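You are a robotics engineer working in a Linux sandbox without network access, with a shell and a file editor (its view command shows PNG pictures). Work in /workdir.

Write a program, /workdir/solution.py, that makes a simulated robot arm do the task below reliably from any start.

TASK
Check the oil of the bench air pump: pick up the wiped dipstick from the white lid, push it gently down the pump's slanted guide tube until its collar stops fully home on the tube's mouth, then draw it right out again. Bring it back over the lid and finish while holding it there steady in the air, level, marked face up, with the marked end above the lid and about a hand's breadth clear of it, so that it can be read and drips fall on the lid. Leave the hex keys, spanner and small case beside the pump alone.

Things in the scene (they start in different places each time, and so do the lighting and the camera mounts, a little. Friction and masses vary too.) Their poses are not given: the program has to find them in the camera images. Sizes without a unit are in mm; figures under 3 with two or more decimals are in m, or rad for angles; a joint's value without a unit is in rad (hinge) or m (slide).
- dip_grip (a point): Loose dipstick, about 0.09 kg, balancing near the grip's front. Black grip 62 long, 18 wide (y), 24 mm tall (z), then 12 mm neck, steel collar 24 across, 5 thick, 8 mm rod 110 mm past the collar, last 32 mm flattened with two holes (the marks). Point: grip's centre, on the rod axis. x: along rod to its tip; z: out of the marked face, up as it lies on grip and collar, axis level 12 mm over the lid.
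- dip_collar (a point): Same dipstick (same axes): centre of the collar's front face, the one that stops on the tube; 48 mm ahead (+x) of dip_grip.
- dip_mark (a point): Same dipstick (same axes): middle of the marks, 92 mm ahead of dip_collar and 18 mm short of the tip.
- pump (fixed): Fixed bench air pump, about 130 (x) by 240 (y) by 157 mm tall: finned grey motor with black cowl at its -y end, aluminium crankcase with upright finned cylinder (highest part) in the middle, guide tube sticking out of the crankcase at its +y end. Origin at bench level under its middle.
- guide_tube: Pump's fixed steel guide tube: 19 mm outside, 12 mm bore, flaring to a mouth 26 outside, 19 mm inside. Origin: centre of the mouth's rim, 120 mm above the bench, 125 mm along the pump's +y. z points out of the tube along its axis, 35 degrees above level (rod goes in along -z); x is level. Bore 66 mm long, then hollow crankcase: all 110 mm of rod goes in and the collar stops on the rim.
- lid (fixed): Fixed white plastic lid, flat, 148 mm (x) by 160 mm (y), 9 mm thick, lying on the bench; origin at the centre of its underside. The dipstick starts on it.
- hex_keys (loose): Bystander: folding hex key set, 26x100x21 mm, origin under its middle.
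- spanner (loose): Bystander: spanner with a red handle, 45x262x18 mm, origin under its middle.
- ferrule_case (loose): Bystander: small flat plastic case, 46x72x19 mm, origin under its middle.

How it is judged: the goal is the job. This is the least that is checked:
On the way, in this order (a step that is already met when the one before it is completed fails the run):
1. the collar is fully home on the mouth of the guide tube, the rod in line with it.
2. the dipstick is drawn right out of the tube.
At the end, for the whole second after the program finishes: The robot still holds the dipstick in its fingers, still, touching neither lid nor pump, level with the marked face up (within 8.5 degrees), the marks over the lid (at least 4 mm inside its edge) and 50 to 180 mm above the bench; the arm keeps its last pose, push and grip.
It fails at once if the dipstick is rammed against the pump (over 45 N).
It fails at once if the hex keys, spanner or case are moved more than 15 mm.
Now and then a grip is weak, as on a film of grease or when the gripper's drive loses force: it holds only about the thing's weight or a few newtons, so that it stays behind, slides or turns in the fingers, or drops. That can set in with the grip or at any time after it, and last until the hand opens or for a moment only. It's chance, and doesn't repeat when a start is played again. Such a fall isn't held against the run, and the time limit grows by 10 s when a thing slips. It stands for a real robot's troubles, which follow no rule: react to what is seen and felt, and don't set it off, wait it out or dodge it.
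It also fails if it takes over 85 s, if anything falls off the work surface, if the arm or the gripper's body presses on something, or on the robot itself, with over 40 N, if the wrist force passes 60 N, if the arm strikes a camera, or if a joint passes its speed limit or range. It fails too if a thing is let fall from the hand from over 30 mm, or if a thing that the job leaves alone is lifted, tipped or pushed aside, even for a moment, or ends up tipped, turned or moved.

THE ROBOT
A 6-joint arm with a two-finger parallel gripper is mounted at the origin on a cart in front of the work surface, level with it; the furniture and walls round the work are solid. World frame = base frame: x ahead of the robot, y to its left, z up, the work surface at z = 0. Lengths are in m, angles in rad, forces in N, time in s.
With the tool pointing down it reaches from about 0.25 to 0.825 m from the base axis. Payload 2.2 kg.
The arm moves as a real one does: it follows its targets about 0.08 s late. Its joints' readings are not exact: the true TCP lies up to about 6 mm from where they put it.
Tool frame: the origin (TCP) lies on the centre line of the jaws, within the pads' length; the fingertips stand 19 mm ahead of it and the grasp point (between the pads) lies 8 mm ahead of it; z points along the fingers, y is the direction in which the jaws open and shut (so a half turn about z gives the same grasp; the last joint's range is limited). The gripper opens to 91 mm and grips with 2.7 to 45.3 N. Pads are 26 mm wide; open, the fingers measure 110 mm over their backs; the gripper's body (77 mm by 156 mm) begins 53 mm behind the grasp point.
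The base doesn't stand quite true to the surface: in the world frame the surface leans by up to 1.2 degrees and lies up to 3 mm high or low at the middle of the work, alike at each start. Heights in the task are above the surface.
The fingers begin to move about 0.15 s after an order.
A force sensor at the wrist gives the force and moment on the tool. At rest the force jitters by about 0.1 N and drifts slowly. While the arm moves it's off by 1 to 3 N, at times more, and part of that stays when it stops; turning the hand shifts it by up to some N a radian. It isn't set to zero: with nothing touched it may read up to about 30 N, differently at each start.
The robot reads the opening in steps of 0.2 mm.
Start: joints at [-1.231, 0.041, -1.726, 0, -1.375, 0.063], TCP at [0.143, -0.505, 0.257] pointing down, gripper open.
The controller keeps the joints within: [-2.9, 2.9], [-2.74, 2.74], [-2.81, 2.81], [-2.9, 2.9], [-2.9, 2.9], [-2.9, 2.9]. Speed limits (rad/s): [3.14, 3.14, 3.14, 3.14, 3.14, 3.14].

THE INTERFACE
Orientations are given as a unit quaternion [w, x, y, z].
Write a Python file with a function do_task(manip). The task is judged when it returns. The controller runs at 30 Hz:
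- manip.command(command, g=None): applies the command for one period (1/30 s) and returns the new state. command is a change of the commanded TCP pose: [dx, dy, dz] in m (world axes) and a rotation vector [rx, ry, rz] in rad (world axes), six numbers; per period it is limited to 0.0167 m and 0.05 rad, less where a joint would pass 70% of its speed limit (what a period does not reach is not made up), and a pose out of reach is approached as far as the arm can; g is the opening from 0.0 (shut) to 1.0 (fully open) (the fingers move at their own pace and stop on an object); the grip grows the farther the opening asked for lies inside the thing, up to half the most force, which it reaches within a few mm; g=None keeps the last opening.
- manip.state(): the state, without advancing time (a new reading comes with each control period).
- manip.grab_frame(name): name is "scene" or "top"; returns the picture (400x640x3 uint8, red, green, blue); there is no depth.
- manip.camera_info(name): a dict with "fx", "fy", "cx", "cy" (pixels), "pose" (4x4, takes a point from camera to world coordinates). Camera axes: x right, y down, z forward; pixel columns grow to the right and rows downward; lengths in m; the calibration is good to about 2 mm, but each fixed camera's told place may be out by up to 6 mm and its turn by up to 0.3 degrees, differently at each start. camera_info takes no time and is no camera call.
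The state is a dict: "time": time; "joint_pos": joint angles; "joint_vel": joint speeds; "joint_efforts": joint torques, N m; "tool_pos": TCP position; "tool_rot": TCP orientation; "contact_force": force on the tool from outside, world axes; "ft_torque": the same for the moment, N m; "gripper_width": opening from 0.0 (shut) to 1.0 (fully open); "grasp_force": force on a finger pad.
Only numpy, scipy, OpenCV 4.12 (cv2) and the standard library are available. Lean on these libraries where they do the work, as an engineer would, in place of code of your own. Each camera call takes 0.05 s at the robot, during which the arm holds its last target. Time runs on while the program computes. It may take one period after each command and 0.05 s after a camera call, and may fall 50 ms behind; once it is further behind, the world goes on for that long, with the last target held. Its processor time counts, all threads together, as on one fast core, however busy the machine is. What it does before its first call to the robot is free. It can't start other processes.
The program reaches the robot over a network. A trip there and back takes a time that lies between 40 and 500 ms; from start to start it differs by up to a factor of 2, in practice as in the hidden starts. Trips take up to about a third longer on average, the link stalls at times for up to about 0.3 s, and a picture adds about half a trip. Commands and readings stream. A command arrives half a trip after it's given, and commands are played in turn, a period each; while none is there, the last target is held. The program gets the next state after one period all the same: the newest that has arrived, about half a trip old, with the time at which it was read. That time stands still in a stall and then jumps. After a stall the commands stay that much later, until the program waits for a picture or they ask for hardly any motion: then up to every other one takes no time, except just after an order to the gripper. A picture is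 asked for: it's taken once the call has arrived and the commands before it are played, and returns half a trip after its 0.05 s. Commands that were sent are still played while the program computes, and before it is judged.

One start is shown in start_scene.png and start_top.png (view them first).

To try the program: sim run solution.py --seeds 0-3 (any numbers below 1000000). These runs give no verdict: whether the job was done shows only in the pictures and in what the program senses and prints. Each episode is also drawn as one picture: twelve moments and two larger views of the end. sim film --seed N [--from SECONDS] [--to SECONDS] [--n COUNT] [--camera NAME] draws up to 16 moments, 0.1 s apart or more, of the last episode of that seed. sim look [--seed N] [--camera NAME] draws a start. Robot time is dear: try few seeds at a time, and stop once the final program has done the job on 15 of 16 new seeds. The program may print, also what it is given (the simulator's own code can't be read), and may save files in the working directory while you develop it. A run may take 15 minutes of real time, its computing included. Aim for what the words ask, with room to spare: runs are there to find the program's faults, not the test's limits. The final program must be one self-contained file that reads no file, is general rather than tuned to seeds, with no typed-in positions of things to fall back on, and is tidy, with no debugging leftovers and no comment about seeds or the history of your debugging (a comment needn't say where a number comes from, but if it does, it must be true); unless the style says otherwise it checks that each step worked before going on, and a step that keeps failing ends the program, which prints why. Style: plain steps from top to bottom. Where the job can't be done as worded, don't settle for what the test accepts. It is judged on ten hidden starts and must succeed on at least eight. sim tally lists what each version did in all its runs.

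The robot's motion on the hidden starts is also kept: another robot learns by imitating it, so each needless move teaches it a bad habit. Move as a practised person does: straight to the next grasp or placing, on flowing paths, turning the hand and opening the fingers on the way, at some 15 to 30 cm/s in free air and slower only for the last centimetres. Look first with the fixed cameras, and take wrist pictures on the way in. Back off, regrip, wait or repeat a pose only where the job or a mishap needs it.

View /workdir/start_scene.png

View /workdir/start_top.png

```bash
cd /workdir; ls -la; sim --help; sim run --help; sim look --help; sim film --help; nproc; python3 -c "import cv2,scipy,numpy;print(cv2.__version__,scipy.__version__,numpy.__version__)"; python3 -c "import matplotlib"
```

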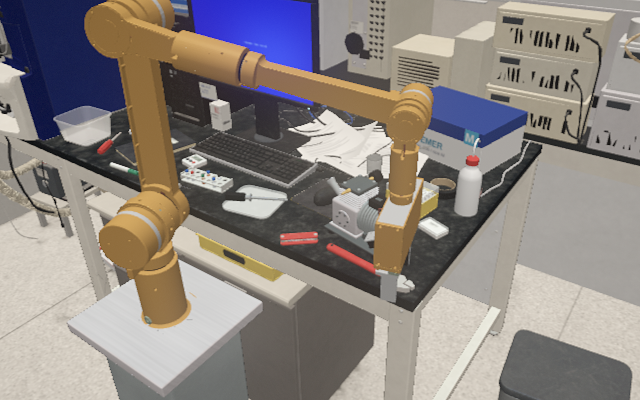

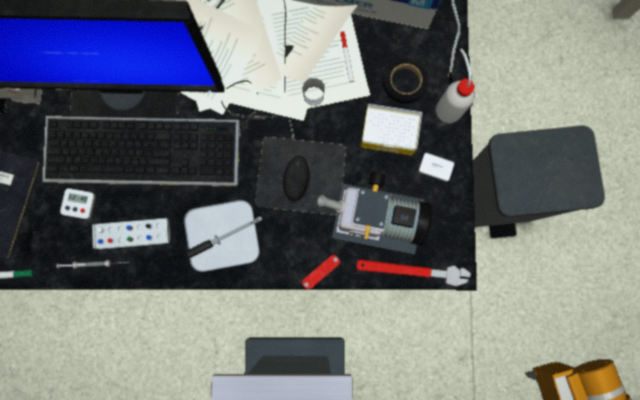

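```text
total 736
drwxr-xr-x  3 agent agent   4096 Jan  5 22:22 .
drwxr-xr-x 23 root  root    4096 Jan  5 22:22 ..
drwxr-xr-x  2 agent agent   4096 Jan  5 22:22 pics
-rw-r--r--  1 agent agent 370112 Jan  1  1970 start_scene.png
-rw-r--r--  1 agent agent 368172 Jan  1  1970 start_top.png
usage: sim [-h] {run,look,film,tally} ...

positional arguments:
  {run,look,film,tally}

options:
  -h, --help            show this help message and exit
usage: sim run [-h] [--seeds SEEDS] [--film] program

positional arguments:
  program

options:
  -h, --help     show this help message and exit
  --seeds SEEDS
  --film
usage: sim look [-h] [--seed SEED] [--camera CAMERA]

options:
  -h, --help       show this help message and exit
  --seed SEED
  --camera CAMERA
usage: sim film [-h] [--seed SEED] [--from START] [--to STOP] [--n N]
                [--camera CAMERA]

options:
  -h, --help       show this help message and exit
  --seed SEED
  --from START
  --to STOP
  --n N
  --camera CAMERA
4
4.12.0 1.16.1 2.3.5
Traceback (most recent call last):
  File "<string>", line 1, in <module>
    import matplotlib
ModuleNotFoundError: No module named 'matplotlib'
```

```bash
cd /workdir; sim look --seed 1; sim look --seed 2 --camera top; sim look --seed 2 --camera wrist; ls -la pics; sim tally
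cat > cap.py <<'E'
import numpy as np, cv2, pickle, time, os
def do_task(manip):
    d={}
    for n in ("scene","top"):
        d[n]=[manip.grab_frame(n) for i in range(2)]; d[n+"_info"]=manip.camera_info(n)
        print(n, d[n+"_info"], manip.state()["time"])
    d["state"]=manip.state(); print(d["state"])
    os.makedirs("data",exist_ok=True)
    k=len(os.listdir("data"))
    pickle.dump(d,open(f"data/c{k}_{int(d['top_info']['pose'][0][3]*1e6)}.pkl","wb"))
E
sim run cap.py --seeds 0-1; ls data
```

```text
picture: /workdir/pics/look_1.png
picture: /workdir/pics/look_2.png
total 736
drwxr-xr-x 2 agent agent   4096 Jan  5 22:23 .
drwxr-xr-x 3 agent agent   4096 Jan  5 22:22 ..
-rw-r--r-- 1 agent agent 374739 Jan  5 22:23 look_1.png
-rw-r--r-- 1 agent agent 368250 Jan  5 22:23 look_2.png
no runs yet
seed 0: ran (2.22 s)
  peaks (forces smoothed over 0.04 s; joint_speed as a share of its limit): {'wrist_N': 0.01, 'joint_speed': 0.0}
  printed:
    scene {'fx': 546.7526730615249, 'fy': 546.7526730615249, 'cx': 323.0622813716818, 'cy': 192.75252883727518, 'pose': array([[ 0.5735282 , -0.43093101,  0.6966806 , -0.54524748],
           [-0.81826406, -0.26103085,  0.51215898, -0.8564462 ],
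           [-0.03885006, -0.86380632, -0.50232391,  0.84807973],
           [ 0.        ,  0.        ,  0.        ,  1.        ]])} 0.4
    top {'fx': 601.3320505141705, 'fy': 601.3320505141705, 'cx': 318.46549738778145, 'cy': 206.54621847681983, 'pose': array([[ 2.65482403e-03, -9.92920783e-01,  1.18748774e-01,
             3.65192478e-01],
           [-9.99996475e-01, -2.63029717e-03,  3.63270736e-04,
            -6.02698444e-02],
           [-4.83544996e-05, -1.18749320e-01, -9.92924265e-01,
             1.40432092e+00],
           [ 0.00000000e+00,  0.00000000e+00,  0.00000000e+00,
             1.00000000e+00]])} 0.85
    {'time': 0.85, 'joint_pos': array([-1.23141290e+00,  4.16150526e-02, -1.72705672e+00,  1.24256886e-04,
           -1.37459581e+00,  6.26010543e-02]), 'joint_vel': array([ 1.21651111e-04, -8.19803893e-04,  2.62415918e-04,  5.82659966e-05,
           -4.26236183e-05, -5.49769327e-04]), 'joint_efforts': array([ 1.93761057e-01, -2.24439522e+01,  1.95441421e+01, -4.29391720e-01,
           -3.49380528e-02,  7.61516248e-03]), 'tool_pos': array([ 0.14337197, -0.50464653,  0.25664777]), 'tool_rot': array([-5.12848447e-04,  7.97883953e-01, -6.02810495e-01, -6.64867049e-04]), 'contact_force': array([ 2.30388399,  4.19311541, -7.08560394]), 'ft_torque': array([ 0.1422713 , -0.01795191,  0.04015565]), 'grasp_force': 0.0, 'gripper_width': 1.0003285151116952}
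seed 1: ran (2.07 s)
  peaks (forces smoothed over 0.04 s; joint_speed as a share of its limit): {'wrist_N': 0.01, 'joint_speed': 0.0}
  printed:
    scene {'fx': 546.7526730615249, 'fy': 546.7526730615249, 'cx': 323.0622813716818, 'cy': 192.75252883727518, 'pose': array([[ 0.58374602, -0.41226241,  0.69948573, -0.52903923],
           [-0.8118178 , -0.28163579,  0.51150087, -0.83806652],
           [-0.01387237, -0.86644157, -0.49908574,  0.85055175],
           [ 0.        ,  0.        ,  0.        ,  1.        ]])} 0.3333
    top {'fx': 601.3320505141705, 'fy': 601.3320505141705, 'cx': 318.46549738778145, 'cy': 206.54621847681983, 'pose': array([[-0.01915604, -0.99536154,  0.09427856,  0.36490378],
           [-0.99981259,  0.01880667, -0.00459292, -0.07095143],
           [ 0.00279855, -0.09434887, -0.99553526,  1.39981944],
           [ 0.        ,  0.        ,  0.        ,  1.        ]])} 0.725
    {'time': 0.725, 'joint_pos': array([-1.23141148e+00,  4.16158535e-02, -1.72705996e+00,  1.23430870e-04,
           -1.37459830e+00,  6.25996747e-02]), 'joint_vel': array([-0.00029125,  0.00037558, -0.00011849,  0.00094164,  0.00057531,
            0.00021008]), 'joint_efforts': array([  0.15816266, -22.45675044,  19.51381431,  -0.4311012 ,
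            -0.04604667,  -0.03248496]), 'tool_pos': array([ 0.14337183, -0.50464458,  0.25664575]), 'tool_rot': array([-5.14312342e-04,  7.97884844e-01, -6.02809311e-01, -6.67814265e-04]), 'contact_force': array([ 0.5692384 , -4.21996841, -2.05629198]), 'ft_torque': array([ 0.00420729, -0.00176024,  0.02156152]), 'grasp_force': 0.0, 'gripper_width': 1.0003285151116952}
2 run
c0_364903.pkl
c1_365192.pkl
refused: cameras: scene, top
```

```bash
cd /workdir; mv data/c1_365192.pkl data/s0.pkl; mv data/c0_364903.pkl data/s1.pkl
for s in 2 3 4 5 6 7; do sim run cap.py --seeds $s >/dev/null; mv data/c*.pkl data/s$s.pkl; done; ls pics
cat > v.py <<'E'
import pickle,cv2,numpy as np
D=[pickle.load(open(f"data/s{s}.pkl","rb")) for s in range(8)]
for n in ("top","scene"):
    ims=[d[n][0][...,::-1] for d in D]
    cv2.imwrite(f"{n}_all.png",np.vstack([np.hstack(ims[i:i+2]) for i in range(0,8,2)]))
for d in D: print(d['state']['time'], np.std(d['top'][0].astype(float)-d['top'][1])/1.414,np.std(d['scene'][0].astype(float)-d['scene'][1])/1.414, d['top_info']['fx'])
E
python3 v.py
```

View /workdir/top_all.png

View /workdir/scene_all.png

```text
look_1.png
look_2.png
0.85 1.385205065919532 0.6823669088719676 601.3320505141705
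0.725 1.4345151462070898 0.6838529622684693 601.3320505141705
0.9 1.4064967189002808 0.7395564331417767 601.3320505141705
0.7167 1.4062407157696426 0.732875984341256 601.3320505141705
0.7167 1.4058901160031572 0.6971331403651781 601.3320505141705
0.9083 1.4232707317611093 0.7949944874654004 601.3320505141705
0.775 1.3740044814771668 0.7402440657405306 601.3320505141705
0.8917 1.4192541228053694 0.7021333723718248 601.3320505141705
```

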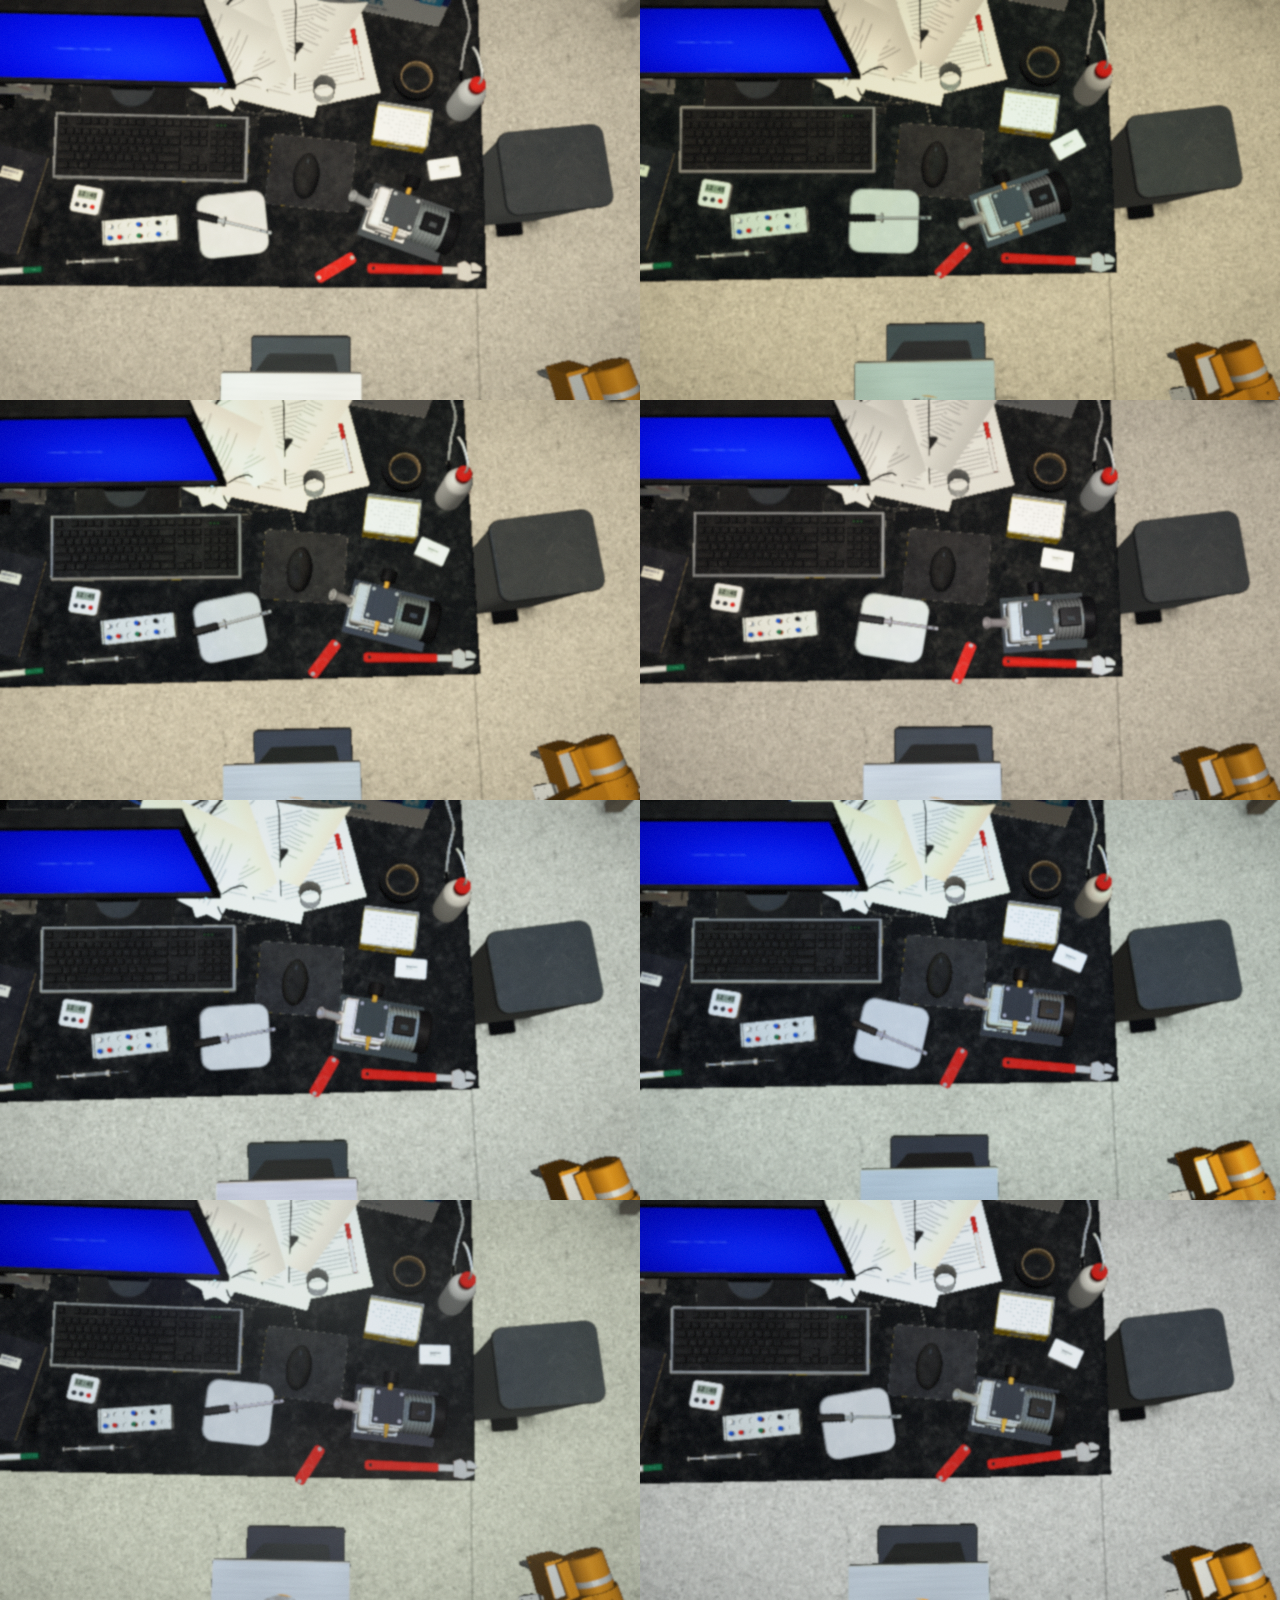

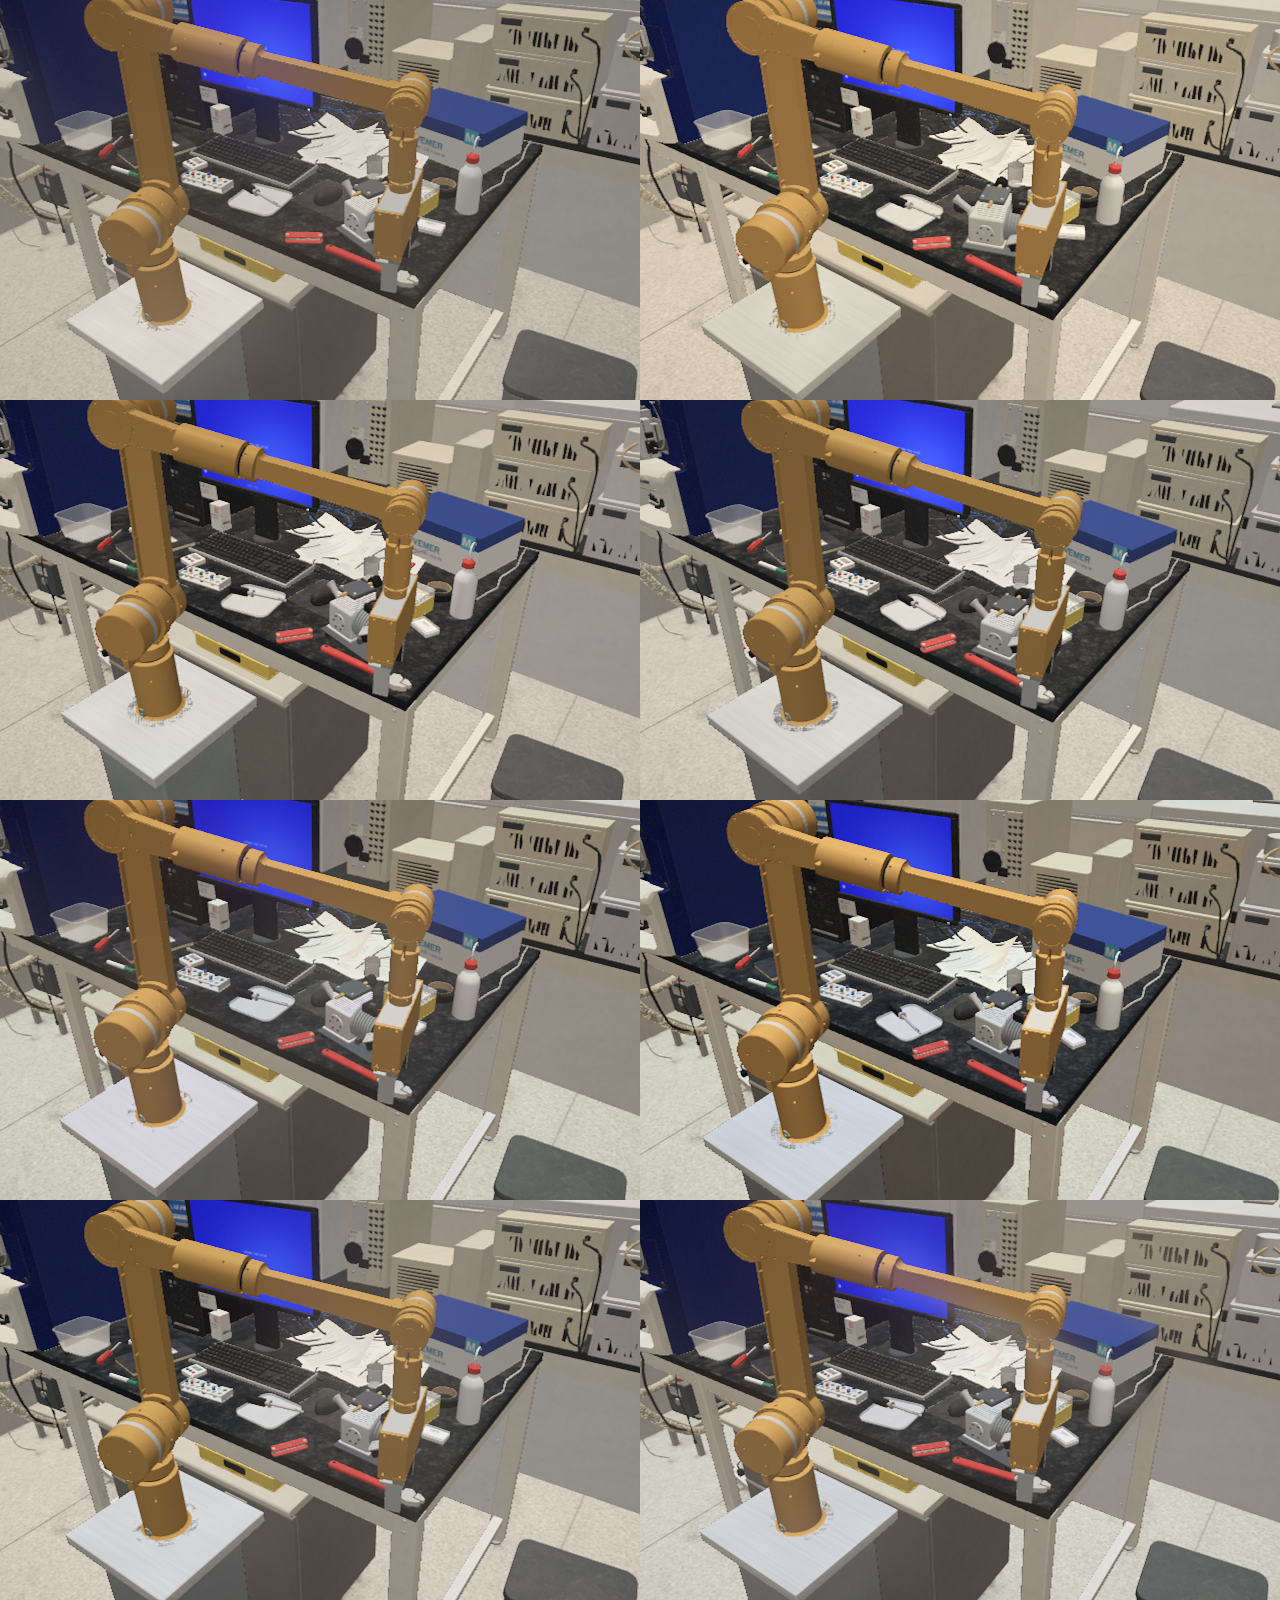

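```bash
cd /workdir; cat > u.py <<'E'
import pickle,cv2,numpy as np
def load(s): return pickle.load(open(f"data/s{s}.pkl","rb"))
def proj(c,P):
    T=c['pose']; q=(np.asarray(P,float)-T[:3,3])@T[:3,:3]
    return np.stack([c['fx']*q[...,0]/q[...,2]+c['cx'],c['fy']*q[...,1]/q[...,2]+c['cy']],-1)
def rect(im,c,x0,x1,y0,y1,z,res):
    X,Y=np.meshgrid(np.arange(x1,x0,-res),np.arange(y1,y0,-res),indexing='ij')
    uv=proj(c,np.stack([X,Y,X*0+z],-1)).astype(np.float32)
    return cv2.remap(im,uv[...,0],uv[...,1],cv2.INTER_CUBIC)
def grid(ims,n):
    ims=list(ims)
    while len(ims)%n: ims.append(ims[0]*0)
    return np.vstack([np.hstack(ims[i:i+n]) for i in range(0,len(ims),n)])
E
cat > v.py <<'E'
from u import *
D=[load(s) for s in range(8)]
cv2.imwrite("a.png",grid([rect(d['top'][0],d['top_info'],.38,.62,-.40,-.08,.12,.0005)[...,::-1] for d in D[:6]],2))
cv2.imwrite("b.png",grid([rect(d['top'][0],d['top_info'],.38,.60,0.02,.26,.02,.0005)[...,::-1] for d in D[:6]],3))
cv2.imwrite("c.png",grid([cv2.resize(d['scene'][0][160:260,300:420,::-1],None,fx=5,fy=5,interpolation=cv2.INTER_CUBIC) for d in D[:6]],3))
E
python3 v.py
```

View /workdir/a.png

View /workdir/b.png

View /workdir/c.png

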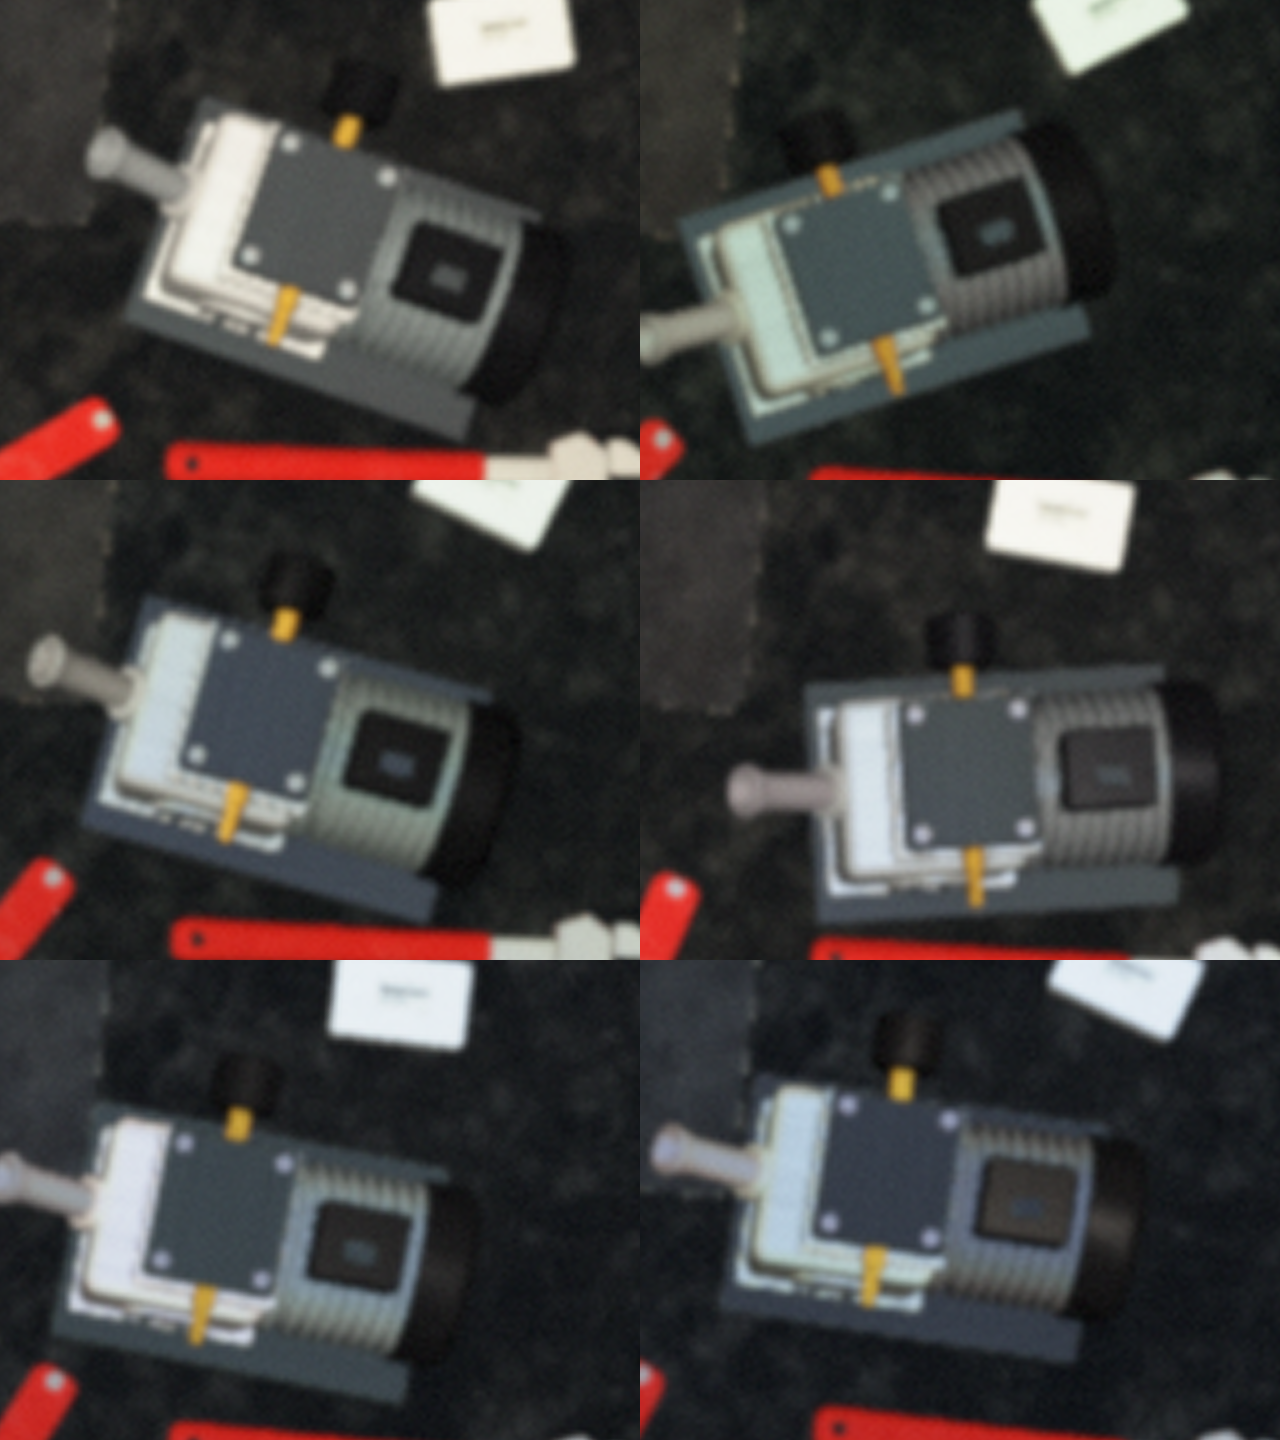

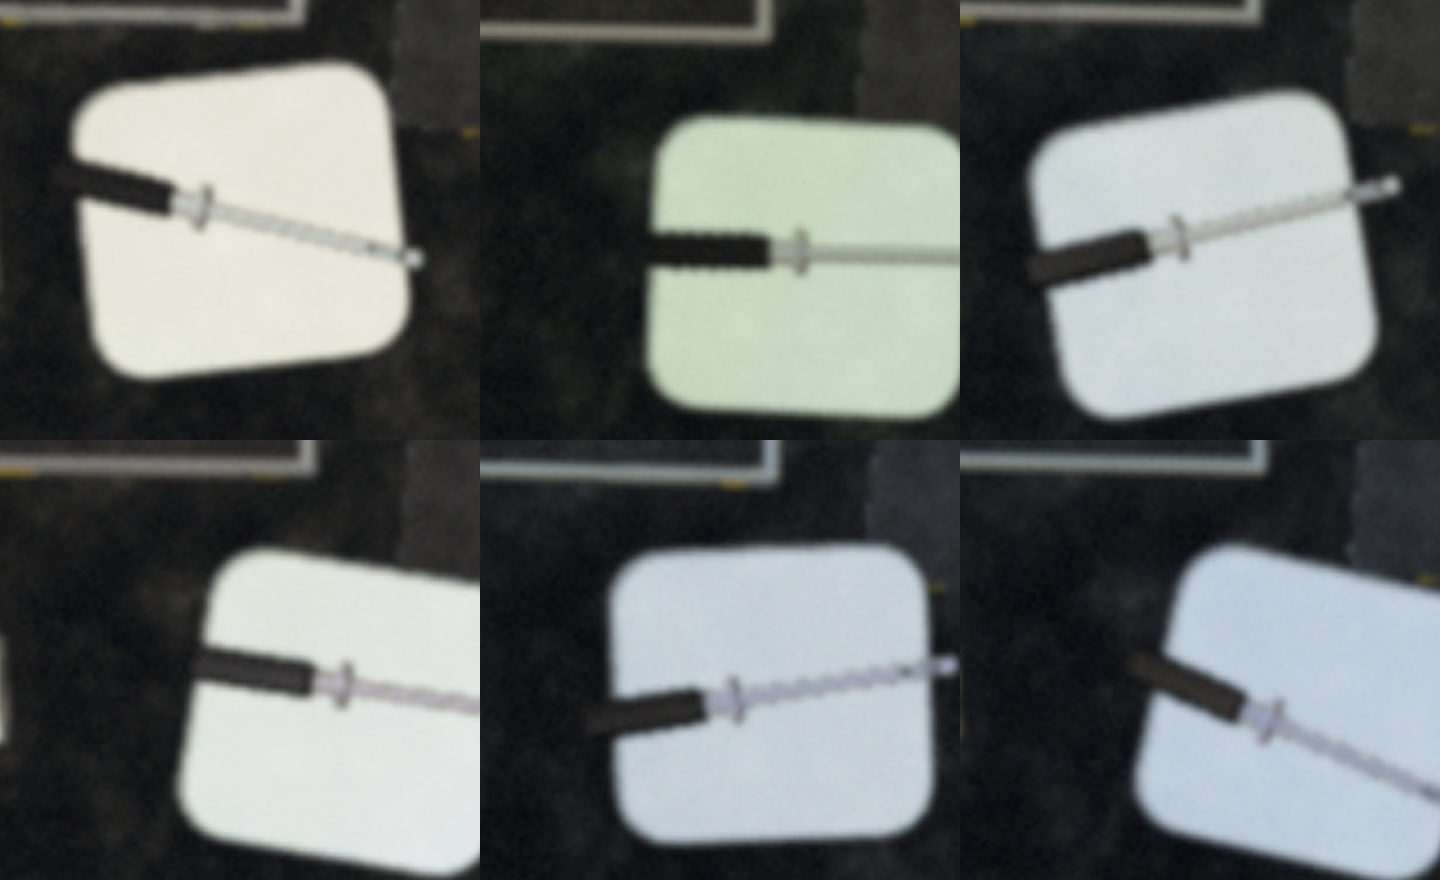

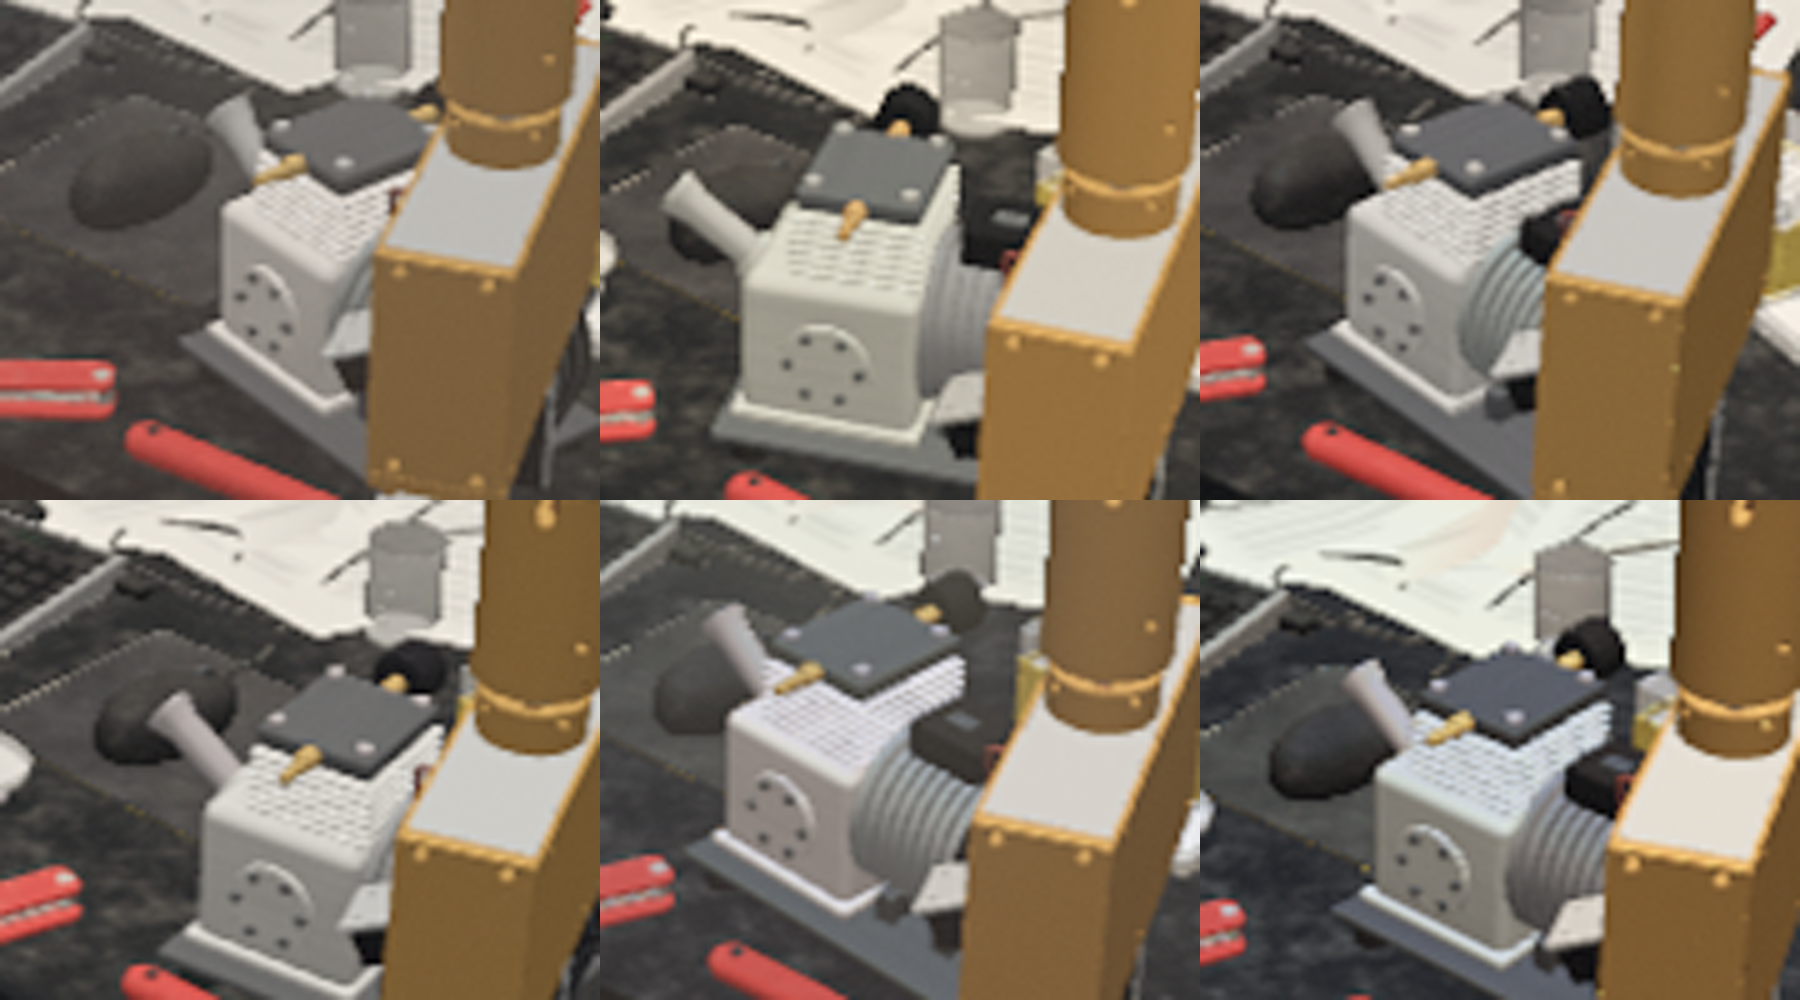

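```bash
cd /workdir; cat > v.py <<'E'
from u import *
np.set_printoptions(precision=4,suppress=True,linewidth=150)
def onp(c,uv,z):
    uv=np.asarray(uv,float);T=c['pose']
    d=np.stack([(uv[...,0]-c['cx'])/c['fx'],(uv[...,1]-c['cy'])/c['fy'],np.ones(uv.shape[:-1])],-1)@T[:3,:3].T
    return T[:3,3]+d*((z-T[2,3])/d[...,2:])
for s in range(8):
    d=load(s);im=d['top'][0];c=d['top_info']
    f=im.astype(np.float32); g=f.mean(2)
    br=np.minimum(f[...,0],1.5*f[...,1])-f[...,2]
    n,l,st,ce=cv2.connectedComponentsWithStats((br>70).astype(np.uint8))
    k=[i for i in range(1,n) if 300<ce[i][0]<450 and 150<ce[i][1]<260]
    P=onp(c,ce[k],.147)
    hsv=cv2.cvtColor(im,cv2.COLOR_RGB2HSV)
    print(s,n,st[k,4],[hsv[l==i].mean(0).round() for i in k],np.linalg.norm(P[0]-P[1]))
    x=(P[0]-P[1]);x/=np.linalg.norm(x);y=np.cross([0,0,1],x);o=P.mean(0);o[2]=.157
    th=cv2.morphologyEx(g,cv2.MORPH_TOPHAT,np.ones((7,7)))
    dog=cv2.GaussianBlur(g,(0,0),1)-cv2.GaussianBlur(g,(0,0),1.6)
    from scipy import ndimage,optimize
    B=[]
    for a,b in((1,1),(1,-1),(-1,-1),(-1,1)):
        uv=proj(c,o+a*.03*x+b*.026*y+.002*x)
        r=optimize.minimize(lambda p:-ndimage.map_coordinates(dog,[[p[1]+uv[1]],[p[0]+uv[0]]],order=3)[0],[.5,.5],method='Nelder-Mead',options=dict(initial_simplex=[[0,0],[1,0],[0,1]]))
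        B.append(onp(c,uv+r.x,.157))
    B=np.array(B);m=B.mean(0)
    ex=B[0]+B[1]-B[2]-B[3];ey=B[0]+B[3]-B[1]-B[2];X=ex+np.cross(ey,[0,0,1]);X/=np.linalg.norm(X);Y=np.cross([0,0,1],X)
    print('  ',m,np.degrees(np.arctan2(X[1],X[0])),np.linalg.norm(ex)/2,np.linalg.norm(ey)/2,((P-m)@np.c_[X,Y]).ravel())
    U,V=np.meshgrid(np.arange(.05,-.05,-.00025),np.arange(.14,.04,-.00025),indexing='ij')
    Q=m+U[...,None]*X+V[...,None]*Y;Q[...,2]=.12
    uv=proj(c,Q).astype(np.float32);t=cv2.remap(im,uv[...,0],uv[...,1],cv2.INTER_CUBIC)[...,::-1].copy();t[200,::4]=(0,0,255);t[::4,120]=(0,0,255)
    globals().setdefault('T',[]).append(t)
cv2.imwrite('a.png',grid(T,4))
E
python3 v.py
```

View /workdir/a.png

```text
0 23 [39 56  7] [array([ 20., 176., 169.]), array([ 20., 152., 202.]), array([  5., 116., 222.])] 0.09441729747479254
   [ 0.475  -0.2025  0.157 ] -23.693899903868353 0.07120525636887275 0.04729527924554505 [ 0.0877 -0.0128 -0.0064 -0.0196 -0.0914  0.0407]
1 27 [30 47  1] [array([ 19., 175., 157.]), array([ 19., 165., 168.]), array([  4., 100., 188.])] 0.0939538863459072
   [ 0.4573 -0.154   0.157 ] 19.226342471791074 0.059760707604765304 0.06018672153365303 [ 0.0595 -0.0403 -0.0345 -0.0384 -0.0299  0.0794]
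2 13 [37 51  1] [array([ 20., 179., 169.]), array([ 20., 156., 194.]), array([  3.,  89., 204.])] 0.09471743487880536
   [ 0.4601 -0.2458  0.157 ] -14.111135202474532 0.06489730885396483 0.05258657697512633 [ 0.0755  0.0458 -0.0192  0.0486 -0.0549 -0.0909]
3 24 [26 45] [array([ 19., 176., 170.]), array([ 19., 159., 175.])] 0.09423495431810114
   [ 0.4715 -0.2404  0.157 ] 3.360572807642477 0.05773457924192266 0.049958687558493 [ 0.0447  0.     -0.0496 -0.0007]
4 11 [61 33 47] [array([ 23., 210., 102.]), array([ 21., 172., 164.]), array([ 21., 149., 180.])] 0.11730248321437264
   [ 0.5356 -0.2122  0.157 ] -27.737401545043557 0.060964277459839934 0.058159231275378566 [ 0.1079  0.0007 -0.0086  0.0138 -0.0976 -0.0131]
5 8 [34 42] [array([ 22., 170., 164.]), array([ 22., 152., 187.])] 0.09426067008778559
   [ 0.5097 -0.2008  0.157 ] -8.859215914381293 0.058031557656935275 0.049288612271768985 [ 0.0448  0.0002 -0.0494 -0.0001]
6 5 [24 35] [array([ 21., 159., 149.]), array([ 21., 148., 162.])] 0.09315571711881493
   [ 0.4958 -0.2298  0.157 ] -4.801438616883935 0.057623679488880135 0.04953718073697408 [ 0.0448 -0.0001 -0.0484 -0.0004]
7 8 [35 50] [array([ 22., 168., 163.]), array([ 22., 149., 190.])] 0.09431103613950433
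   [ 0.5012 -0.1967  0.157 ] -10.892618699113807 0.05782957888960909 0.04951580234566388 [ 0.045   0.0003 -0.0493 -0.0003]
```

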